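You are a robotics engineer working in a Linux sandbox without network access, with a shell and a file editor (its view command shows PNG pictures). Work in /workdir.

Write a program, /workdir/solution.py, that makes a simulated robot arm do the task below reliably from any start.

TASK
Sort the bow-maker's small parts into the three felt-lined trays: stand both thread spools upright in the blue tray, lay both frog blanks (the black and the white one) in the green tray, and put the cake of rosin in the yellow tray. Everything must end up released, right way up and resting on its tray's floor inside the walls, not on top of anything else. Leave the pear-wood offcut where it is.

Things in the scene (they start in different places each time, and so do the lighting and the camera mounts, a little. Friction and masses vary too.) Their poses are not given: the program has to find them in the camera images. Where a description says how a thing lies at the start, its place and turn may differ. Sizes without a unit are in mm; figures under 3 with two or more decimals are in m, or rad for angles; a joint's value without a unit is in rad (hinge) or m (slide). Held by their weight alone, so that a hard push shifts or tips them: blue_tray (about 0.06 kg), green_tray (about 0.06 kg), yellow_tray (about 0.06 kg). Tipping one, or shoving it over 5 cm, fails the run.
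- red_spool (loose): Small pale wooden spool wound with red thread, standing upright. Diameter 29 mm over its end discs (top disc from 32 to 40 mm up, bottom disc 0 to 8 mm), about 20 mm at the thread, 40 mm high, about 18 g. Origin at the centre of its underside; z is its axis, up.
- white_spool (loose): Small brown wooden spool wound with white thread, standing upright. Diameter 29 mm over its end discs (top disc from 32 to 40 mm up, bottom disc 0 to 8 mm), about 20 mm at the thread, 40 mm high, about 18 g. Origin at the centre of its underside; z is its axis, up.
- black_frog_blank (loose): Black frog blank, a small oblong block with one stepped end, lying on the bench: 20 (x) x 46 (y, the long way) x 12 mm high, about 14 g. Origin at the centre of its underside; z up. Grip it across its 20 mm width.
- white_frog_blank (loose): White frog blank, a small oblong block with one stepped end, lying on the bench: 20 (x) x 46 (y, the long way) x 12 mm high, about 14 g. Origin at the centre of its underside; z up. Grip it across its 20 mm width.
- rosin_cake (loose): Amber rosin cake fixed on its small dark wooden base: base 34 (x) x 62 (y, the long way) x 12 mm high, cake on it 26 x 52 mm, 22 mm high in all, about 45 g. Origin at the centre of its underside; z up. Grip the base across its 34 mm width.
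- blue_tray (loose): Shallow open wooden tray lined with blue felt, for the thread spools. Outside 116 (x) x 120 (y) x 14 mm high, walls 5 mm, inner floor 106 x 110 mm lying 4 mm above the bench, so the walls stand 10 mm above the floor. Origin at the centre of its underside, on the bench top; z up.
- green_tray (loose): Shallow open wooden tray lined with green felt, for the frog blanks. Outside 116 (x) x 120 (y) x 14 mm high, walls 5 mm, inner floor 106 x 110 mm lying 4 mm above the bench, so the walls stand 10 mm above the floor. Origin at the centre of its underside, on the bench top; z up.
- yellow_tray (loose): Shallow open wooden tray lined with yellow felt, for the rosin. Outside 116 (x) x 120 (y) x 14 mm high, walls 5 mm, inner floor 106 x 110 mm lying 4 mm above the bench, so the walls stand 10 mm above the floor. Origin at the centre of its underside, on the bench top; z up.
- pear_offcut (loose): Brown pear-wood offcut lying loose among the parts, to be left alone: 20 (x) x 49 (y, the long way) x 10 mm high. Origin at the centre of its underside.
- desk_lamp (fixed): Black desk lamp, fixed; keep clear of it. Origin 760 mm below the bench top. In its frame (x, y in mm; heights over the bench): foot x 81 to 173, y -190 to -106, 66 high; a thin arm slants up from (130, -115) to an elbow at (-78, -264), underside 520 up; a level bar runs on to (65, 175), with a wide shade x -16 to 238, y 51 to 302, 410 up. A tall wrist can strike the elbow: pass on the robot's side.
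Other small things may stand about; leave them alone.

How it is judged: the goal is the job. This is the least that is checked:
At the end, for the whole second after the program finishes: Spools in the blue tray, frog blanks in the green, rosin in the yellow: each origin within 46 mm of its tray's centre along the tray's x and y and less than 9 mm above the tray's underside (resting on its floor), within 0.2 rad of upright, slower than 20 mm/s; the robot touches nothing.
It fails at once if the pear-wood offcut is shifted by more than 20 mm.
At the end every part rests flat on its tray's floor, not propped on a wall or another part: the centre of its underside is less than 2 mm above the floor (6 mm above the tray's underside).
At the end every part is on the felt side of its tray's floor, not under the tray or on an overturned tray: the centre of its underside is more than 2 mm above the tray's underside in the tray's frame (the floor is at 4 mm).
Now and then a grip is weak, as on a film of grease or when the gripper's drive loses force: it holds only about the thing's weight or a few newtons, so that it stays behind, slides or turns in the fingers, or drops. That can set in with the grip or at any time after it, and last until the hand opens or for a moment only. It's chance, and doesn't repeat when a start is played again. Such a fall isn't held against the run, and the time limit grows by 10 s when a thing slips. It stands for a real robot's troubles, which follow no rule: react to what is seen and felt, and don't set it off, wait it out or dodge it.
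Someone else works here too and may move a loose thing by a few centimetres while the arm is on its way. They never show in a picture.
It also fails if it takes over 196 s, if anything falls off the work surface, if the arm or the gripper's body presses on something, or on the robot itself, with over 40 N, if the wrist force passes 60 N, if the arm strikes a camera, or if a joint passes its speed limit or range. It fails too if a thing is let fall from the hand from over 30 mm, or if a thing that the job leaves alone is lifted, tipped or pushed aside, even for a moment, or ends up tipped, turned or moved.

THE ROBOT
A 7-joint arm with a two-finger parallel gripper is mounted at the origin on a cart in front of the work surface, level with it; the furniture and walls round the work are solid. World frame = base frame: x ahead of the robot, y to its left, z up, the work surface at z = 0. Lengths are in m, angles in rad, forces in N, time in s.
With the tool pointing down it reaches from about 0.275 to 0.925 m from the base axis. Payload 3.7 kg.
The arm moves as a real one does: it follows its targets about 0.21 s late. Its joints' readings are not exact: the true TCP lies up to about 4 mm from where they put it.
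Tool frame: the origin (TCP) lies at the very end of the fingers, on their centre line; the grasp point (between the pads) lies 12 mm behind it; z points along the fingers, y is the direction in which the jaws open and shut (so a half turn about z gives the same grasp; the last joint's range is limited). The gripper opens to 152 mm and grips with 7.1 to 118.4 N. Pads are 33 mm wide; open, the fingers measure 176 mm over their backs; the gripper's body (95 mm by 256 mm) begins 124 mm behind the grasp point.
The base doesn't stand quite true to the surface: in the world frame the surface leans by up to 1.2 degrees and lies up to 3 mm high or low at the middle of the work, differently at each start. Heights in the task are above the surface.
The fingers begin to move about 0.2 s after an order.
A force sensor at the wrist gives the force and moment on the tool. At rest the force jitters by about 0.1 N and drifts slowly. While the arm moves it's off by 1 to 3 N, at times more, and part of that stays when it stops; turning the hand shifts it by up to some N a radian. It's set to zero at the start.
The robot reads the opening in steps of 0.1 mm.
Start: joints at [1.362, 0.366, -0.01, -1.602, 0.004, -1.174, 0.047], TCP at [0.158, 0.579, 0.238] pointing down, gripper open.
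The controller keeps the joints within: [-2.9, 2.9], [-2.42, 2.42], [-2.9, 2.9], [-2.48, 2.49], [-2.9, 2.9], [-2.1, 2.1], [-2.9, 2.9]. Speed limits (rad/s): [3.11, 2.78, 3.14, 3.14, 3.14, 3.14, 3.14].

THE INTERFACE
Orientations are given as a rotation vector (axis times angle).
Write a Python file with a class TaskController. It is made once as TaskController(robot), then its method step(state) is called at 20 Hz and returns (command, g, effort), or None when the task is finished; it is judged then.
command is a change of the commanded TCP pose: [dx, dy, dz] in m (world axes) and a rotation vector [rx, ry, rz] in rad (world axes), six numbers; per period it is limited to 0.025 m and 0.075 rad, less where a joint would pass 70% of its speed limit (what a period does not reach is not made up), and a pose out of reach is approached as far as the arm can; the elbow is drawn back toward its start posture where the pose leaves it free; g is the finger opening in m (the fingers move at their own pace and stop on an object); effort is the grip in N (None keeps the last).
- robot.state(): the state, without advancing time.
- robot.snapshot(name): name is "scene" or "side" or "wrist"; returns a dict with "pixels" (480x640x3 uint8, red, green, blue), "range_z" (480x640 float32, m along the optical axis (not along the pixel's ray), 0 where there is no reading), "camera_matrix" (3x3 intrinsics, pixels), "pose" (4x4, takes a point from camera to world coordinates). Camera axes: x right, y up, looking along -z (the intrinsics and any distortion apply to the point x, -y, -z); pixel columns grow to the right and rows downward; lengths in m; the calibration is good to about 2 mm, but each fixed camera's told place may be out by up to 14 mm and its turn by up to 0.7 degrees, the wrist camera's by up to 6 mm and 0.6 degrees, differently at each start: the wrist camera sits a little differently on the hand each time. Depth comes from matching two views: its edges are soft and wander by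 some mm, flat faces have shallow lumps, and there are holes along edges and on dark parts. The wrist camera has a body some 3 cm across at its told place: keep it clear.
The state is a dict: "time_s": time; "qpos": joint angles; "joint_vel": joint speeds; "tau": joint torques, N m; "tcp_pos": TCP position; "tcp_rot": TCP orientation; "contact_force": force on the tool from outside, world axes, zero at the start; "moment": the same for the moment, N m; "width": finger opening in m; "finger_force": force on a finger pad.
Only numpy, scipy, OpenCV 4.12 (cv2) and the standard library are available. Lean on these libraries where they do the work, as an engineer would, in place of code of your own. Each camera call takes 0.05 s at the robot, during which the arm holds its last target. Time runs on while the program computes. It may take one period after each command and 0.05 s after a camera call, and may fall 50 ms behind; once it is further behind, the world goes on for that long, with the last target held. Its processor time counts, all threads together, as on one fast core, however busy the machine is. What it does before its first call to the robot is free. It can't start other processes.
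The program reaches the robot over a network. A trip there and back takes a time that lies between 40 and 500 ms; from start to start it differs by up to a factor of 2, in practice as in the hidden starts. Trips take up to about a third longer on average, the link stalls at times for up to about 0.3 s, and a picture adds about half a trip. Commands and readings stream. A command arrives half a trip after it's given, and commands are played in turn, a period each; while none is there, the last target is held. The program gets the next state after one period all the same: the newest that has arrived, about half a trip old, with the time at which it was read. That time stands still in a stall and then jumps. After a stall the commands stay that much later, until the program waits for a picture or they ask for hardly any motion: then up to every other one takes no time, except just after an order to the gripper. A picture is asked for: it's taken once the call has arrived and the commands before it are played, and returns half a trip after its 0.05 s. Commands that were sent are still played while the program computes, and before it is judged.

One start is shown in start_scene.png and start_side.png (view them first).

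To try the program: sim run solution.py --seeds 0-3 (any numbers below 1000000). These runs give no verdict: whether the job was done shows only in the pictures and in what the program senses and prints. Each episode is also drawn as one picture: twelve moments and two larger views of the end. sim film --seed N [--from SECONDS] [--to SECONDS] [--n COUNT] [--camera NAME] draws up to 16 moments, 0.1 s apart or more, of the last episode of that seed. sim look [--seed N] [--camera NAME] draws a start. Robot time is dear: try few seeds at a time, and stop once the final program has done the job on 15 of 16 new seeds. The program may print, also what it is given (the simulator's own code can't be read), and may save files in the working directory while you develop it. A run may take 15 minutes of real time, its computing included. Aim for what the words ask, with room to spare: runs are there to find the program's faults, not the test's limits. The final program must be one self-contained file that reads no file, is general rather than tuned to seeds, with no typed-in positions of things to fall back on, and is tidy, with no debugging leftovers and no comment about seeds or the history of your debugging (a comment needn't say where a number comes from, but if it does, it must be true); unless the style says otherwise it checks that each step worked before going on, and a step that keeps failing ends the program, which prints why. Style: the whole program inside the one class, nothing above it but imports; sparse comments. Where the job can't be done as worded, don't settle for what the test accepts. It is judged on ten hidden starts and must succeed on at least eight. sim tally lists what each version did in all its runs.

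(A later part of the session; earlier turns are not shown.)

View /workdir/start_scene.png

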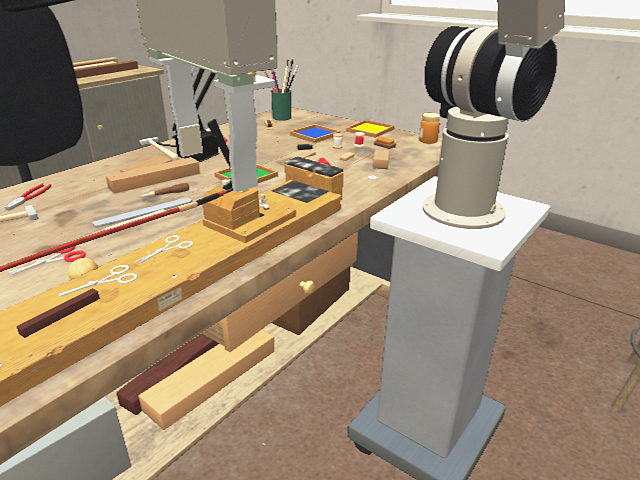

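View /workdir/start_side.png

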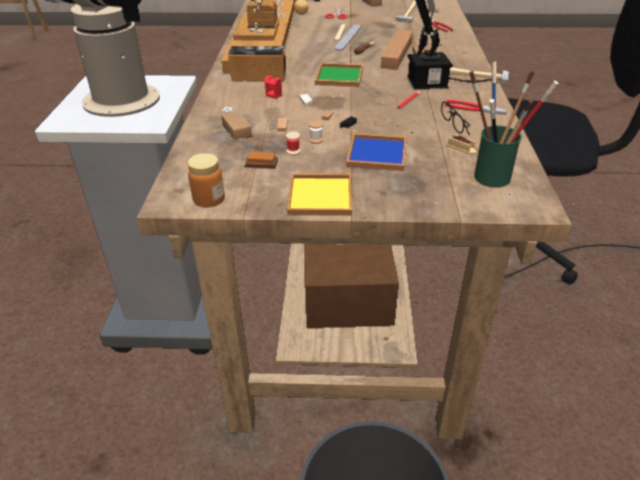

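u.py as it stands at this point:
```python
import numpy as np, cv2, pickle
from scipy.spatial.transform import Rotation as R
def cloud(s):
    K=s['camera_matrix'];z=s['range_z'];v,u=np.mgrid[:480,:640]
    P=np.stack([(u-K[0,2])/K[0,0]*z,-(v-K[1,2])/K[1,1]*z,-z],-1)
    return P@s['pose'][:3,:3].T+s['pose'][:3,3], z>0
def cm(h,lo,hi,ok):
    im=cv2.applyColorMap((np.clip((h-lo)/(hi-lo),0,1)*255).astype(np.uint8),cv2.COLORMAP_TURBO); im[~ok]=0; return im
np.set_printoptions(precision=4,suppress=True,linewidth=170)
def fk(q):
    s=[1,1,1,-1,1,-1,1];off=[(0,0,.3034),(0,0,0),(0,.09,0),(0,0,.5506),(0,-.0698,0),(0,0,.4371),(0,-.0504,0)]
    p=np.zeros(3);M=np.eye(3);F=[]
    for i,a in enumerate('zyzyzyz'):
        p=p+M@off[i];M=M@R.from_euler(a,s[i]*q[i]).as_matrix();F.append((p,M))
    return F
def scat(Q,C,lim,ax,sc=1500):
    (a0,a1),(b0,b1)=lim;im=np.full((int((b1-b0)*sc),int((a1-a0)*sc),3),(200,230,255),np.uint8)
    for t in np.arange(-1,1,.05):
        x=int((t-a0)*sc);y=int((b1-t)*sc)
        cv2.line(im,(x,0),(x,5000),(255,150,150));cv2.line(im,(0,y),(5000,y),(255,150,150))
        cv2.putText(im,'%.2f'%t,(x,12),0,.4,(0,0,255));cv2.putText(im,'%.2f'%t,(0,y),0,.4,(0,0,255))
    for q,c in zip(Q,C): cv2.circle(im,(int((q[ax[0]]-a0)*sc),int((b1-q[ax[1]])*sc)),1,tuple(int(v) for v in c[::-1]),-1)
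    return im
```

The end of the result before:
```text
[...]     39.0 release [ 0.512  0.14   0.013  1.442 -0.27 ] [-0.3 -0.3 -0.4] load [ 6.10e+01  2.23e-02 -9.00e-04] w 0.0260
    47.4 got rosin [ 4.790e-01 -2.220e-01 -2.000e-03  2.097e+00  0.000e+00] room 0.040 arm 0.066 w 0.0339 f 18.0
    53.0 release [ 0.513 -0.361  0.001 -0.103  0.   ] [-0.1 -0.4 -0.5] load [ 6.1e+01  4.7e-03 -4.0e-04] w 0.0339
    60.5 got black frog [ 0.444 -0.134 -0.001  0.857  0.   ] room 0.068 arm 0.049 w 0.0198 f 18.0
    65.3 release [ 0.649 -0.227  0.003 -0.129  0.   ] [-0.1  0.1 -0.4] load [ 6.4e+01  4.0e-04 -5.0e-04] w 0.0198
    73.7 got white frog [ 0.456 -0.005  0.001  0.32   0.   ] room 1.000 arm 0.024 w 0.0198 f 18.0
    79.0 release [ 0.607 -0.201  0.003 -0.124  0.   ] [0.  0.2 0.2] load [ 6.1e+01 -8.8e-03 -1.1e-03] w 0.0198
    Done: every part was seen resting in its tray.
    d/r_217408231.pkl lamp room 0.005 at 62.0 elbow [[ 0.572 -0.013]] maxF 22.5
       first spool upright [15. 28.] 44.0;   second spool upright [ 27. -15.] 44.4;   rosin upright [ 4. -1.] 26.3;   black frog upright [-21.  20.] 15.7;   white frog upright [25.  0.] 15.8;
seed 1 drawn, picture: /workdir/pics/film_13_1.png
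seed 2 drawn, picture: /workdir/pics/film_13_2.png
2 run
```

```bash
cd /workdir; cat > lg.py <<'E'
from u import *
import sys
d=pickle.load(open(sys.argv[1],'rb'));a,b=map(float,sys.argv[2:4]);k=int(sys.argv[4]) if len(sys.argv)>4 else 1
for st,p,g,h in d['log'][::k]:
    if a<st['time_s']<b: print('%.2f'%st['time_s'],p.round(4),((st['tcp_pos']-p[:3])*1e3).round(1),'g%.3f w%.4f f%.1f'%(g,st['width'],st['finger_force']),st['contact_force'].round(1),st['moment'].round(2),h)
E
python3 lg.py d/r_217458566.pkl 43.8 47 ; echo; python3 lg.py d/r_217458566.pkl 70.3 73.2; echo;  python3 lg.py d/r_217458566.pkl 13.6 15.5 2; python3 - <<'E'
from u import *
for f in ('d/r_217458566.pkl','d/r_217408231.pkl'):
    d=pickle.load(open(f,'rb'));print((d['mount']-d['told'])[:3,3]);print([(l[0]['time_s'].__round__(1),l[0]['contact_force'].round().tolist()) for l in d['log'] if np.linalg.norm(l[0]['contact_force'])>6][:40])
E
```

View /workdir/pics/film_13_2.png

```text
43.83 [ 0.4555 -0.0149  0.034  -1.2001  0.    ] [-0.3 -1.4  5.5] g0.052 w0.0519 f0.0 [-0.6  0.6  0.1] [-0.01  0.   -0.01] False
43.88 [ 0.4555 -0.0149  0.0309 -1.2001  0.    ] [-0.3 -1.4  8.6] g0.052 w0.0519 f0.0 [-0.6  0.6  0.1] [-0.02 -0.02 -0.02] False
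43.93 [ 0.4555 -0.0149  0.0276 -1.2001  0.    ] [-0.3 -1.4 11.9] g0.052 w0.0519 f0.0 [-0.7  0.5  0.2] [-0.02 -0.   -0.01] False
43.98 [ 0.4555 -0.0149  0.0244 -1.2001  0.    ] [-0.2 -1.4 15.1] g0.052 w0.0519 f0.0 [-0.6  0.4  0.2] [-0.02 -0.01 -0.01] False
44.02 [ 0.4555 -0.0149  0.0211 -1.2001  0.    ] [-0.2 -1.4 18.2] g0.052 w0.0519 f0.0 [-0.6  0.6  0.3] [-0.02  0.   -0.01] False
44.08 [ 0.4555 -0.0149  0.0178 -1.2001  0.    ] [ 0.1 -1.3 21.2] g0.052 w0.0519 f0.0 [-0.8  0.2  0.4] [-0.03  0.01 -0.01] False
44.12 [ 0.4555 -0.0149  0.0146 -1.2001  0.    ] [ 0.6 -1.2 24.1] g0.052 w0.0519 f0.0 [-0.6  0.5  0.3] [-0.02  0.01 -0.01] False
44.17 [ 0.4555 -0.0149  0.0113 -1.2001  0.    ] [ 1.4 -1.2 26.9] g0.052 w0.0519 f0.0 [-0.8  0.5  0.6] [-0.01  0.01 -0.01] False
44.23 [ 0.4555 -0.0149  0.0082 -1.2001  0.    ] [ 2.2 -1.2 28.9] g0.052 w0.0519 f0.0 [-0.9  0.3  1.2] [-0.01 -0.01 -0.01] False
44.28 [ 0.4555 -0.0149  0.0057 -1.2001  0.    ] [ 2.5 -1.4 28.7] g0.052 w0.0519 f0.0 [-1.1  0.7  0.8] [-0.02 -0.01 -0.01] False
44.33 [ 0.4555 -0.0149  0.004  -1.2001  0.    ] [ 2.3 -1.6 27. ] g0.052 w0.0519 f0.0 [-0.5  0.7  0.6] [-0.02 -0.01 -0.01] False
44.38 [ 0.4555 -0.0149  0.0033 -1.2001  0.    ] [ 1.8 -1.9 24.6] g0.052 w0.0519 f0.0 [-0.9  1.   0.5] [-0.01  0.01 -0.01] False
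44.43 [ 0.4555 -0.0149  0.0031 -1.2001  0.    ] [ 1.2 -2.2 20.1] g0.052 w0.0519 f0.0 [-0.4  0.5  0.3] [-0.01  0.   -0.  ] False
44.48 [ 0.4555 -0.0149  0.0031 -1.2001  0.    ] [ 0.7 -2.5 16.8] g0.052 w0.0519 f0.0 [-0.6  0.5 -0. ] [-0.01 -0.   -0.  ] False
44.53 [ 0.4555 -0.0149  0.0031 -1.2001  0.    ] [ 0.3 -2.6 12.4] g0.052 w0.0519 f0.0 [-0.1  0.3  0. ] [-0.05 -0.02 -0.01] False
44.58 [ 0.4555 -0.0149  0.0031 -1.2001  0.    ] [ 0.  -2.4  9.6] g0.052 w0.0519 f0.0 [-0.3  0.1 -0.2] [-0.02 -0.01 -0.  ] False
44.63 [ 0.4555 -0.0149  0.0031 -1.2001  0.    ] [-0.3 -2.2  6.1] g0.052 w0.0519 f0.0 [-0.4  0.7 -0. ] [-0.01  0.   -0.01] False
44.68 [ 0.4555 -0.0149  0.0031 -1.2001  0.    ] [-0.6 -2.   3.9] g0.052 w0.0519 f0.0 [-0.8  0.3 -0.9] [-0.02 -0.01 -0.  ] False
44.73 [ 0.4555 -0.0149  0.0031 -1.2001  0.    ] [-0.6 -1.9  2.4] g0.052 w0.0519 f0.0 [-0.5  0.4 -0.3] [-0.01  0.01 -0.01] False
44.77 [ 0.4555 -0.0149  0.0031 -1.2001  0.    ] [-0.6 -1.8  1.7] g0.052 w0.0519 f0.0 [-0.6  0.4 -0.5] [-0.01 -0.01 -0.01] False
44.83 [ 0.4555 -0.0149  0.0031 -1.2001  0.    ] [-0.5 -1.7  1.1] g0.052 w0.0519 f0.0 [-0.6  0.4 -0.1] [-0.02 -0.    0.  ] False
44.88 [ 0.4555 -0.0149  0.0031 -1.2001  0.    ] [-0.3 -1.6  1. ] g0.052 w0.0519 f0.0 [-0.6  0.2  0.1] [-0.03 -0.01 -0.01] False
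44.92 [ 0.4555 -0.0149  0.0031 -1.2001  0.    ] [-0.2 -1.6  0.9] g0.052 w0.0519 f0.0 [-0.6  0.3 -0.1] [-0.02 -0.02 -0.01] False
44.98 [ 0.4555 -0.0149  0.0031 -1.2001  0.    ] [-0.1 -1.5  0.8] g0.052 w0.0519 f0.0 [-0.6  0.2  0.1] [-0.02 -0.01 -0.01] False
45.03 [ 0.4555 -0.0149  0.0031 -1.2001  0.    ] [-0.1 -1.4  0.7] g0.052 w0.0519 f0.0 [-0.6  0.3  0.1] [-0.02 -0.01 -0.01] False
45.08 [ 0.4555 -0.0149  0.0031 -1.2001  0.    ] [-0.2 -1.3  0.6] g0.052 w0.0519 f0.0 [-0.7  0.4  0.2] [-0.02 -0.01 -0.  ] False
45.12 [ 0.4555 -0.0149  0.0031 -1.2001  0.    ] [-0.2 -1.2  0.6] g0.052 w0.0519 f0.0 [-0.6  0.4  0.3] [-0.01 -0.02 -0.01] False
45.17 [ 0.4555 -0.0149  0.0031 -1.2001  0.    ] [-0.2 -1.1  0.5] g0.052 w0.0519 f0.0 [-0.7  0.3  0.5] [-0.02 -0.01 -0.02] False
45.23 [ 0.4555 -0.0149  0.0031 -1.2001  0.    ] [-0.3 -1.   0.5] g0.000 w0.0519 f0.0 [-0.7  0.3  0.3] [-0.03 -0.01 -0.01] False
45.28 [ 0.4555 -0.0149  0.0031 -1.2001  0.    ] [-0.3 -0.9  0.4] g0.000 w0.0519 f0.0 [-0.6  0.5  0.4] [-0.02 -0.01 -0.01] False
45.33 [ 0.4555 -0.0149  0.0031 -1.2001  0.    ] [-0.3 -0.9  0.4] g0.000 w0.0519 f0.0 [-0.6  0.3  0.2] [-0.03 -0.01 -0.02] False
45.38 [ 0.4555 -0.0149  0.0031 -1.2001  0.    ] [-0.4 -0.8  0.3] g0.000 w0.0519 f0.0 [-0.6  0.4  0.3] [-0.02 -0.01 -0.01] False
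45.42 [ 0.4555 -0.0149  0.0031 -1.2001  0.    ] [-0.4 -0.7  0.2] g0.000 w0.0519 f0.0 [-0.6  0.3  0.4] [-0.03 -0.01 -0.01] False
45.48 [ 0.4555 -0.0149  0.0031 -1.2001  0.    ] [-0.5 -0.7  0.2] g0.000 w0.0519 f0.0 [-0.5  0.4  0.5] [-0.02 -0.02 -0.01] False
45.53 [ 0.4555 -0.0149  0.0031 -1.2001  0.    ] [-0.5 -0.6  0.1] g0.000 w0.0519 f0.0 [-0.5  0.2  0.2] [-0.03 -0.01 -0.02] False
45.58 [ 0.4555 -0.0149  0.0031 -1.2001  0.    ] [-0.5 -0.5  0.1] g0.000 w0.0519 f0.0 [-0.5  0.2  0.3] [-0.03 -0.01 -0.01] False
45.62 [ 0.4555 -0.0149  0.0031 -1.2001  0.    ] [-0.6 -0.5  0. ] g0.000 w0.0484 f0.0 [-0.6  0.   0.1] [-0.03 -0.   -0.  ] False
45.68 [ 0.4555 -0.0149  0.0031 -1.2001  0.    ] [-0.6 -0.6  0. ] g0.000 w0.0380 f0.0 [-0.5  0.1  0.1] [-0.04 -0.01 -0.02] False
45.73 [ 0.4555 -0.0149  0.0031 -1.2001  0.    ] [-0.6 -0.8  0. ] g0.000 w0.0340 f17.8 [-0.4  0.3  0.3] [ 0.02 -0.03 -0.01] False
45.78 [ 0.4555 -0.0149  0.0031 -1.2001  0.    ] [-0.6 -0.9 -0. ] g0.000 w0.0340 f17.8 [-0.6  0.8  2.2] [ 0.14  0.02 -0.01] False
45.83 [ 0.4555 -0.0149  0.0031 -1.2001  0.    ] [-0.6 -1.  -0. ] g0.000 w0.0340 f17.8 [-0.8  1.1  3.4] [ 0.2   0.07 -0.01] False
45.88 [ 0.4555 -0.0149  0.0034 -1.2001  0.    ] [-0.6 -1.  -0.3] g0.000 w0.0340 f17.8 [-1.1  1.4  5.3] [ 0.31  0.12 -0.01] True
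45.93 [ 0.4555 -0.0149  0.0045 -1.2001  0.    ] [-0.6 -1.  -1.4] g0.000 w0.0340 f17.8 [-1.4  1.9  7.5] [ 0.41  0.22 -0.01] True
45.98 [ 0.4555 -0.0149  0.007  -1.2001  0.    ] [-0.6 -1.  -3.9] g0.000 w0.0340 f17.8 [-1.7  2.   9.6] [ 0.45  0.32 -0.03] True
46.03 [ 0.4555 -0.0149  0.0108 -1.2001  0.    ] [-0.6 -1.  -7.7] g0.000 w0.0340 f17.8 [-2.2  2.3 12. ] [ 0.53  0.44 -0.03] True
46.08 [ 0.4555 -0.0149  0.0154 -1.2001  0.    ] [ -0.6  -1.  -12.4] g0.000 w0.0340 f17.8 [-2.7  2.6 14.2] [ 0.59  0.55 -0.02] True
46.13 [ 0.4555 -0.0149  0.0203 -1.2001  0.    ] [ -0.6  -1.  -17.3] g0.000 w0.0340 f17.8 [-3.2  2.8 16. ] [ 0.65  0.68 -0.02] True
46.17 [ 0.4555 -0.0149  0.0203 -1.2001  0.    ] [ -0.5  -1.1 -17.3] g0.000 w0.0340 f17.8 [-3.6  3.1 17.2] [ 0.75  0.79 -0.03] True
46.23 [ 0.4555 -0.0149  0.0201 -1.2001  0.    ] [ -0.5  -1.1 -17. ] g0.000 w0.0340 f17.8 [-3.9  3.9 17.9] [ 0.94  0.9  -0.02] True
46.28 [ 0.4555 -0.0149  0.0201 -1.2001  0.    ] [ -0.4  -1.2 -17. ] g0.043 w0.0340 f17.8 [-1.6  3.7 13.6] [ 0.89  0.29 -0.01] False
46.33 [ 0.4555 -0.0149  0.0201 -1.2001  0.    ] [ -0.4  -1.5 -16.8] g0.043 w0.0340 f17.8 [-0.6 -0.1 -1.5] [-0.09 -0.05 -0.01] False
46.38 [ 0.4555 -0.0149  0.0201 -1.2001  0.    ] [ -1.8  -1.6 -15.5] g0.043 w0.0340 f17.8 [-0.3  0.4 -2. ] [-0.04 -0.07 -0.01] False
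46.42 [ 0.4555 -0.0149  0.0201 -1.2001  0.    ] [ -3.9  -1.4 -12.9] g0.043 w0.0340 f17.8 [-1.4  1.4 -1.4] [ 0.    0.05 -0.01] False
46.48 [ 0.4555 -0.0149  0.0201 -1.2001  0.    ] [-5.2 -1.2 -9.8] g0.043 w0.0340 f17.7 [-1.1  1.   0.5] [0.   0.03 0.  ] False
46.53 [ 0.4555 -0.0149  0.0201 -1.2001  0.    ] [-5.6 -1.1 -6.6] g0.043 w0.0340 f17.7 [-1.2  0.7  0.1] [-0.01  0.01 -0.01] False
46.58 [ 0.4555 -0.0149  0.0201 -1.2001  0.    ] [-5.2 -1.  -4.8] g0.043 w0.0340 f17.7 [-1.6  0.1  0.1] [-0.02  0.04 -0.01] False
46.62 [ 0.4555 -0.0149  0.0201 -1.2001  0.    ] [-3.9 -0.9 -3.1] g0.043 w0.0340 f17.8 [-0.7  0.2  0.2] [-0.02 -0.03 -0.01] False
46.68 [ 0.4555 -0.0149  0.0201 -1.2001  0.    ] [-2.5 -1.  -1.8] g0.043 w0.0385 f0.0 [-0.5  1.   0.2] [ 0.04 -0.05 -0.01] False
46.73 [ 0.4555 -0.0149  0.0201 -1.2001  0.    ] [-1.9 -1.4 -1.2] g0.043 w0.0414 f0.0 [-0.4  0.2  0.2] [-0.02 -0.04 -0.01] False
46.78 [ 0.4555 -0.0149  0.0204 -1.2001  0.    ] [-1.5 -1.9 -1.1] g0.043 w0.0425 f0.0 [-0.5  0.1  0.1] [-0.04 -0.03 -0.  ] False
46.83 [ 0.4555 -0.0149  0.0217 -1.2001  0.    ] [-1.4 -2.1 -2.1] g0.043 w0.0428 f0.0 [-0.5  0.5  0.1] [-0.03 -0.02 -0.01] False
46.88 [ 0.4555 -0.0149  0.0245 -1.2001  0.    ] [-1.2 -2.3 -4.8] g0.043 w0.0429 f0.0 [-0.6  0.5  0.2] [-0.02 -0.01 -0.01] False
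46.92 [ 0.4555 -0.0149  0.0289 -1.2001  0.    ] [-1.  -2.4 -9. ] g0.043 w0.0429 f0.0 [-0.7  0.6  0.2] [-0.03 -0.01 -0.  ] False
46.98 [ 0.4555 -0.0149  0.0342 -1.2001  0.    ] [ -0.9  -2.4 -14.2] g0.043 w0.0429 f0.0 [-0.6  0.5  0.4] [-0.02 -0.01 -0.01] False

70.31 [ 0.452  -0.0926  0.0026  0.4897  0.    ] [ 2.8 -0.4  0.9] g0.038 w0.0380 f0.0 [-0.2 -0.1  0.2] [-0.   -0.01  0.  ] False
70.35 [ 0.452  -0.0926  0.0026  0.4897  0.    ] [ 2.8 -0.4  0.9] g0.038 w0.0380 f0.0 [-0.4 -0.3  0.2] [-0.01 -0.01 -0.01] False
70.41 [ 0.452  -0.0926  0.0026  0.4897  0.    ] [ 2.8 -0.4  0.9] g0.038 w0.0380 f0.0 [-0.3 -0.1  0.3] [-0.01 -0.01 -0.  ] False
70.45 [ 0.452  -0.0926  0.0026  0.4897  0.    ] [ 2.8 -0.4  0.9] g0.038 w0.0380 f0.0 [-0.2 -0.1  0.2] [-0.02  0.    0.01] False
70.50 [ 0.452  -0.0926  0.0026  0.4897  0.    ] [ 2.7 -0.4  0.9] g0.038 w0.0380 f0.0 [-0.3 -0.1  0.2] [-0.01  0.   -0.  ] False
70.55 [ 0.452  -0.0926  0.0026  0.4897  0.    ] [ 2.7 -0.4  0.9] g0.038 w0.0380 f0.0 [-0.2 -0.1  0.2] [-0.01 -0.01 -0.  ] False
70.60 [ 0.452  -0.0926  0.0026  0.4897  0.    ] [ 2.7 -0.4  0.9] g0.038 w0.0380 f0.0 [-0.3 -0.2  0.1] [-0.01 -0.01 -0.  ] False
70.65 [ 0.452  -0.0926  0.0026  0.4897  0.    ] [ 2.7 -0.3  0.9] g0.038 w0.0380 f0.0 [-0.2 -0.1  0.2] [-0.01 -0.   -0.  ] False
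70.70 [ 0.452  -0.0926  0.0026  0.4897  0.    ] [ 2.7 -0.3  0.9] g0.038 w0.0380 f0.0 [-0.3 -0.2  0. ] [-0.   -0.01 -0.  ] False
70.76 [ 0.452  -0.0926  0.0026  0.4897  0.    ] [ 2.7 -0.3  0.9] g0.038 w0.0380 f0.0 [-0.2 -0.2  0.1] [-0.01 -0.01  0.  ] False
70.81 [ 0.452  -0.0926  0.0026  0.4897  0.    ] [ 2.7 -0.3  0.9] g0.038 w0.0380 f0.0 [-0.3 -0.1  0.3] [-0.  0. -0.] False
70.85 [ 0.452  -0.0926  0.0026  0.4897  0.    ] [ 2.6 -0.3  0.8] g0.038 w0.0380 f0.0 [-0.3 -0.1  0.2] [-0. -0.  0.] False
70.91 [ 0.452  -0.0926  0.0026  0.4897  0.    ] [ 2.5 -0.3  0.8] g0.038 w0.0380 f0.0 [-0.4 -0.2  0.1] [-0.  0. -0.] False
70.95 [ 0.452  -0.0926  0.0026  0.4897  0.    ] [ 2.5 -0.3  0.8] g0.038 w0.0380 f0.0 [-0.1 -0.3  0.2] [-0.01 -0.01 -0.01] False
71.00 [ 0.452  -0.0926  0.0026  0.4897  0.    ] [ 2.4 -0.3  0.7] g0.038 w0.0380 f0.0 [-0.2 -0.3  0.2] [-0.   -0.02 -0.01] False
71.05 [ 0.452  -0.0926  0.0026  0.4897  0.    ] [ 2.3 -0.3  0.7] g0.038 w0.0380 f0.0 [-0.3 -0.2  0.2] [-0.01 -0.   -0.01] False
71.10 [ 0.452  -0.0926  0.0026  0.4897  0.    ] [ 2.2 -0.3  0.7] g0.038 w0.0380 f0.0 [-0.2 -0.3  0.2] [-0.01  0.    0.  ] False
71.16 [ 0.452  -0.0926  0.0026  0.4897  0.    ] [ 2.1 -0.3  0.7] g0.038 w0.0380 f0.0 [-0.2 -0.2  0.1] [-0.01 -0.   -0.01] False
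71.20 [ 0.452  -0.0926  0.0026  0.4897  0.    ] [ 2.1 -0.2  0.6] g0.038 w0.0380 f0.0 [-0.3 -0.3  0.1] [-0.01 -0.01  0.  ] False
71.26 [ 0.452  -0.0926  0.0026  0.4897  0.    ] [ 2.  -0.2  0.6] g0.038 w0.0380 f0.0 [-0.3 -0.2  0.1] [-0.02 -0.01  0.  ] False
71.31 [ 0.452  -0.0926  0.0026  0.4897  0.    ] [ 1.9 -0.2  0.6] g0.038 w0.0380 f0.0 [-0.3 -0.2  0.1] [-0.01 -0.01 -0.01] False
71.35 [ 0.452  -0.0926  0.0026  0.4897  0.    ] [ 1.8 -0.2  0.6] g0.000 w0.0380 f0.0 [-0.2 -0.3  0.2] [-0.01 -0.   -0.  ] False
71.41 [ 0.452  -0.0926  0.0026  0.4897  0.    ] [ 1.8 -0.2  0.5] g0.000 w0.0380 f0.0 [-0.2 -0.1  0.2] [-0.   -0.01  0.  ] False
71.45 [ 0.452  -0.0926  0.0026  0.4897  0.    ] [ 1.7 -0.2  0.5] g0.000 w0.0380 f0.0 [-0.2 -0.1  0.1] [-0.01 -0.    0.  ] False
71.50 [ 0.452  -0.0926  0.0026  0.4897  0.    ] [ 1.6 -0.2  0.5] g0.000 w0.0380 f0.0 [-0.2 -0.2  0.2] [-0.   -0.01  0.01] False
71.56 [ 0.452  -0.0926  0.0026  0.4897  0.    ] [ 1.6 -0.2  0.5] g0.000 w0.0380 f0.0 [-0.2 -0.1  0.1] [-0.01 -0.   -0.  ] False
71.61 [ 0.452  -0.0926  0.0026  0.4897  0.    ] [ 1.5 -0.2  0.4] g0.000 w0.0380 f0.0 [-0.2 -0.2  0. ] [-0.01 -0.01 -0.  ] False
71.66 [ 0.452  -0.0926  0.0026  0.4897  0.    ] [ 1.4 -0.2  0.4] g0.000 w0.0380 f0.0 [-0.  -0.2  0.2] [-0.01 -0.01 -0.01] False
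71.71 [ 0.452  -0.0926  0.0026  0.4897  0.    ] [ 1.4 -0.2  0.4] g0.000 w0.0380 f0.0 [-0.1 -0.2  0.2] [-0.01 -0.01 -0.  ] False
71.76 [ 0.452  -0.0926  0.0026  0.4897  0.    ] [ 1.3 -0.2  0.4] g0.000 w0.0332 f0.0 [-0.2 -0.3  0.1] [-0.02  0.   -0.01] False
71.80 [ 0.452  -0.0926  0.0026  0.4897  0.    ] [ 1.3 -0.2  0.4] g0.000 w0.0258 f0.0 [-0.1 -0.2 -0. ] [-0.02 -0.01 -0.01] False
71.85 [ 0.452  -0.0926  0.0026  0.4897  0.    ] [ 1.2 -0.2  0.3] g0.000 w0.0198 f18.0 [ 0.2 -0.2  0.9] [-0.01 -0.06  0.01] False
71.90 [ 0.452  -0.0926  0.0026  0.4897  0.    ] [ 1.2 -0.2  0.3] g0.000 w0.0198 f18.0 [ 0.3 -0.2  1.7] [ 0.   -0.13 -0.  ] False
71.96 [ 0.452  -0.0926  0.0026  0.4897  0.    ] [ 1.1 -0.2  0.3] g0.000 w0.0198 f18.0 [ 0.3 -0.1  1.9] [-0.   -0.13 -0.  ] False
72.00 [ 0.452  -0.0926  0.0028  0.4897  0.    ] [ 1.1 -0.2  0.1] g0.000 w0.0198 f18.0 [ 0.5 -0.1  2.3] [ 0.   -0.18  0.  ] True
72.05 [ 0.452  -0.0926  0.004   0.4897  0.    ] [ 1.  -0.1 -1.1] g0.000 w0.0198 f10.1 [-0.4 -0.1  0.7] [-0. -0.  0.] True
72.11 [ 0.452  -0.0926  0.0065  0.4897  0.    ] [ 0.9 -0.1 -3.6] g0.000 w0.0200 f1.5 [-0.2  0.   0.2] [-0.01 -0.02 -0.  ] True
72.15 [ 0.452  -0.0926  0.0103  0.4897  0.    ] [ 0.9 -0.1 -7.5] g0.000 w0.0200 f1.0 [-0.  -0.3  0.1] [-0.01 -0.03 -0.  ] True
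72.20 [ 0.452  -0.0926  0.0151  0.4897  0.    ] [  0.8  -0.1 -12.3] g0.000 w0.0200 f0.9 [ 0.  -0.2  0.3] [-0.02 -0.03 -0.  ] True
72.25 [ 0.452  -0.0926  0.0201  0.4897  0.    ] [  0.8  -0.1 -17.3] g0.000 w0.0200 f0.9 [-0.1 -0.   0.2] [-0.01 -0.03 -0.01] True
72.31 [ 0.452  -0.0926  0.0248  0.4897  0.    ] [  0.7  -0.1 -22. ] g0.000 w0.0200 f0.9 [-0.  -0.1  0.2] [-0.01 -0.02 -0.01] True
72.35 [ 0.452  -0.0926  0.0286  0.4897  0.    ] [  0.6  -0.1 -25.9] g0.000 w0.0200 f0.9 [ 0.8 -0.3  0.1] [-0.03 -0.11 -0.01] True
72.40 [ 0.452  -0.0926  0.0311  0.4897  0.    ] [ -0.6   0.  -28.3] g0.000 w0.0200 f0.9 [ 0.1 -0.6 -0.1] [-0.01 -0.08  0.01] True
72.45 [ 0.452  -0.0926  0.0323  0.4897  0.    ] [ -2.7   0.3 -29.4] g0.000 w0.0200 f0.9 [ 0.1 -0.2 -0.4] [-0.03 -0.08 -0.  ] True
72.50 [ 0.452  -0.0926  0.0326  0.4897  0.    ] [ -5.1   0.8 -28.8] g0.000 w0.0200 f0.9 [-0.6  0.  -1. ] [-0.02 -0.05  0.  ] True
72.56 [ 0.4519 -0.0931  0.0326  0.4888  0.    ] [ -7.4   1.8 -25.8] g0.000 w0.0200 f0.9 [-0.6  0.3 -0.8] [-0.02 -0.05 -0.  ] True
72.60 [ 0.4515 -0.0952  0.0326  0.4848  0.    ] [ -8.4   4.4 -22.6] g0.000 w0.0181 f0.0 [-2.2  0.3 -0.7] [0.   0.12 0.01] True
72.65 [ 0.4515 -0.0952  0.0326  0.4848  0.    ] [ -8.3   4.6 -17.8] g0.029 w0.0073 f0.0 [-1.3 -0.1 -0.2] [-0.    0.09 -0.01] False
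72.71 [ 0.4515 -0.0952  0.0326  0.4848  0.    ] [ -6.    4.6 -11.9] g0.029 w0.0021 f0.0 [-0.   0.2  0.4] [-0.01 -0.02  0.01] False
72.75 [ 0.4515 -0.0952  0.0326  0.4848  0.    ] [-4.1  4.6 -8.3] g0.029 w0.0009 f0.0 [0.3 0.6 1.2] [-0.02 -0.05 -0.  ] False
72.80 [ 0.4515 -0.0952  0.0326  0.4848  0.    ] [-2.3  4.3 -4.9] g0.029 w0.0004 f0.0 [-0.3  0.2  1.5] [-0.02 -0.07 -0.  ] False
72.86 [ 0.4515 -0.0952  0.0326  0.4848  0.    ] [-1.1  3.7 -2.5] g0.029 w0.0004 f0.0 [0.1 0.  1.1] [-0.02 -0.04  0.  ] False
72.91 [ 0.4515 -0.0952  0.0326  0.4848  0.    ] [-0.7  3.2 -1.5] g0.029 w0.0004 f0.0 [-0.  -0.1  0.6] [-0.01 -0.02  0.  ] False
72.95 [ 0.4515 -0.0952  0.0326  0.4848  0.    ] [-0.6  2.8 -1.1] g0.029 w0.0004 f0.0 [-0.4 -0.1  0.2] [-0.03 -0.02  0.  ] False
73.00 [ 0.4515 -0.0952  0.0326  0.4848  0.    ] [-0.6  2.5 -0.9] g0.029 w0.0004 f0.0 [-0.4 -0.1  0. ] [-0.01 -0.01 -0.  ] False
73.05 [ 0.4515 -0.0952  0.0326  0.4848  0.    ] [-0.5  2.3 -0.7] g0.029 w0.0041 f0.0 [-0.2  0.   0.5] [-0.01 -0.01  0.01] False
73.11 [ 0.4515 -0.0952  0.0326  0.4848  0.    ] [-0.4  2.1 -0.6] g0.029 w0.0144 f0.0 [-0.4  0.   0.6] [-0.01 -0.02  0.01] False
73.16 [ 0.4515 -0.0952  0.0326  0.4848  0.    ] [-0.3  1.9 -0.5] g0.029 w0.0234 f0.0 [-0.4  0.   0.2] [-0.02 -0.02  0.01] False

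13.62 [ 0.4863 -0.2192  0.003  -0.2618  0.    ] [ 0.1 -0.1 12.7] g0.047 w0.0471 f0.0 [-0.3  0.   0. ] [-0.01 -0.01  0.  ] False
13.72 [ 0.4863 -0.2192  0.003  -0.2618  0.    ] [-0.1 -0.1  6.7] g0.047 w0.0471 f0.0 [-0.5  0.  -0.6] [-0.01  0.   -0.01] False
13.82 [ 0.4863 -0.2192  0.003  -0.2618  0.    ] [-0.3  0.   2.9] g0.047 w0.0471 f0.0 [-0.2  0.1 -1. ] [-0.01 -0.   -0.  ] False
13.93 [ 0.4863 -0.2192  0.003  -0.2618  0.    ] [-0.1  0.1  1.5] g0.047 w0.0471 f0.0 [-0.6  0.3 -0.2] [-0.01 -0.01 -0.01] False
14.03 [ 0.4863 -0.2192  0.003  -0.2618  0.    ] [0.2 0.3 1.1] g0.000 w0.0471 f0.0 [-0.4  0.3 -0.1] [-0.01 -0.01  0.  ] False
14.13 [ 0.4863 -0.2192  0.003  -0.2618  0.    ] [0.4 0.5 0.9] g0.000 w0.0471 f0.0 [-0.6  0.2  0. ] [-0.02 -0.01  0.  ] False
14.22 [ 0.4863 -0.2192  0.003  -0.2618  0.    ] [0.4 0.8 0.7] g0.000 w0.0471 f0.0 [-0.6  0.1  0.3] [-0.02 -0.01  0.01] False
14.32 [ 0.4863 -0.2192  0.003  -0.2618  0.    ] [0.4 1.  0.5] g0.000 w0.0471 f0.0 [-0.6  0.3  0.2] [-0.02 -0.01 -0.  ] False
14.43 [ 0.4863 -0.2192  0.003  -0.2618  0.    ] [0.4 1.3 0.4] g0.000 w0.0420 f0.0 [-0.6  0.1 -0.2] [-0.03  0.   -0.  ] False
14.53 [ 0.4863 -0.2192  0.003  -0.2618  0.    ] [0.1 1.  0.3] g0.000 w0.0256 f18.2 [-0.7  0.4  0.6] [ 0.05 -0.01 -0.01] False
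14.62 [ 0.4863 -0.2192  0.003  -0.2618  0.    ] [0.1 0.9 0.2] g0.000 w0.0253 f18.0 [-0.4  0.8  2.6] [ 0.16 -0.05 -0.  ] False
14.73 [ 0.4863 -0.2192  0.0044 -0.2618  0.    ] [ 0.1  0.8 -1.3] g0.000 w0.0253 f18.0 [-0.6  1.4  5.8] [ 0.35 -0.03 -0.01] True
14.82 [ 0.4863 -0.2192  0.0108 -0.2618  0.    ] [ 0.1  0.8 -7.7] g0.000 w0.0253 f18.0 [-0.8  1.6  9.1] [ 0.46  0.04 -0.02] True
14.93 [ 0.4863 -0.2192  0.0206 -0.2618  0.    ] [  0.1   0.8 -17.6] g0.000 w0.0253 f18.0 [-1.3  2.4 12.3] [ 0.61  0.16 -0.  ] True
15.03 [ 0.4863 -0.2192  0.0293 -0.2618  0.    ] [  0.1   0.7 -26.2] g0.000 w0.0253 f18.0 [-1.5  2.3 13.5] [ 0.67  0.23 -0.01] True
15.12 [ 0.4863 -0.2192  0.0329 -0.2618  0.    ] [  0.2   0.5 -29.7] g0.000 w0.0253 f18.0 [0.1 0.4 0.2] [ 0.08 -0.12 -0.  ] True
15.22 [ 0.4868 -0.2193  0.0332 -0.2604  0.    ] [ -3.2   1.6 -26.3] g0.000 w0.0253 f18.0 [-0.5 -0.1 -1.9] [-0.03 -0.02 -0.  ] True
15.32 [ 0.4928 -0.2207  0.0331 -0.2415  0.    ] [-12.1   4.3 -17.8] g0.000 w0.0253 f18.0 [-1.8  0.5 -1.5] [ 0.05  0.14 -0.01] True
15.43 [ 0.5069 -0.2239  0.033  -0.1968  0.    ] [-23.9   6.8  -8. ] g0.000 w0.0253 f18.0 [-0.4 -0.4  1.2] [-0.01 -0.02  0.  ] True
[0.002  0.0038 0.0003]
[(14.7, [-1.0, 1.0, 6.0]), (14.8, [-1.0, 2.0, 7.0]), (14.8, [-1.0, 2.0, 9.0]), (14.9, [-1.0, 2.0, 10.0]), (14.9, [-1.0, 2.0, 12.0]), (15.0, [-1.0, 3.0, 13.0]), (15.0, [-1.0, 2.0, 13.0]), (15.1, [-1.0, 3.0, 13.0]), (45.9, [-1.0, 2.0, 8.0]), (46.0, [-2.0, 2.0, 10.0]), (46.0, [-2.0, 2.0, 12.0]), (46.1, [-3.0, 3.0, 14.0]), (46.1, [-3.0, 3.0, 16.0]), (46.2, [-4.0, 3.0, 17.0]), (46.2, [-4.0, 4.0, 18.0]), (46.3, [-2.0, 4.0, 14.0]), (80.3, [3.0, 1.0, 10.0]), (80.4, [3.0, 1.0, 10.0]), (80.4, [4.0, 0.0, 12.0]), (80.5, [3.0, 0.0, 10.0]), (80.5, [2.0, 1.0, 11.0]), (80.6, [1.0, 1.0, 13.0]), (80.6, [1.0, 1.0, 14.0]), (80.7, [1.0, 1.0, 13.0]), (80.7, [1.0, 0.0, 8.0]), (90.0, [-1.0, 1.0, 11.0]), (90.0, [-4.0, 4.0, 26.0]), (90.0, [-5.0, 5.0, 34.0]), (90.1, [-3.0, 3.0, 27.0]), (90.2, [-2.0, 3.0, 32.0]), (90.2, [-4.0, 4.0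, 38.0]), (90.2, [-5.0, 4.0, 32.0]), (90.3, [-1.0, 2.0, 25.0]), (90.3, [-1.0, 2.0, 25.0]), (90.4, [-1.0, 2.0, 20.0]), (99.2, [3.0, 1.0, 10.0]), (99.3, [3.0, 0.0, 10.0]), (99.3, [3.0, 1.0, 12.0]), (99.4, [3.0, 0.0, 12.0]), (99.4, [2.0, 0.0, 11.0])]
[ 0.0035 -0.0016 -0.0017]
[(15.0, [-1.0, 0.0, 6.0]), (31.9, [-0.0, 1.0, 6.0]), (31.9, [-0.0, 1.0, 7.0]), (32.0, [-0.0, 1.0, 7.0]), (32.0, [-0.0, 1.0, 7.0]), (32.1, [-0.0, 1.0, 8.0]), (32.1, [0.0, 1.0, 6.0]), (46.9, [2.0, -1.0, 7.0]), (47.0, [2.0, -1.0, 8.0]), (47.0, [2.0, -1.0, 9.0]), (47.1, [2.0, -1.0, 9.0]), (47.1, [2.0, -1.0, 7.0]), (53.1, [-0.0, 1.0, 12.0]), (53.2, [-1.0, 3.0, 19.0]), (53.2, [-0.0, 2.0, 17.0]), (53.3, [0.0, 2.0, 22.0]), (59.9, [1.0, -0.0, 6.0]), (59.9, [2.0, -0.0, 6.0]), (73.2, [1.0, 0.0, 7.0]), (73.3, [1.0, 0.0, 7.0])]
```

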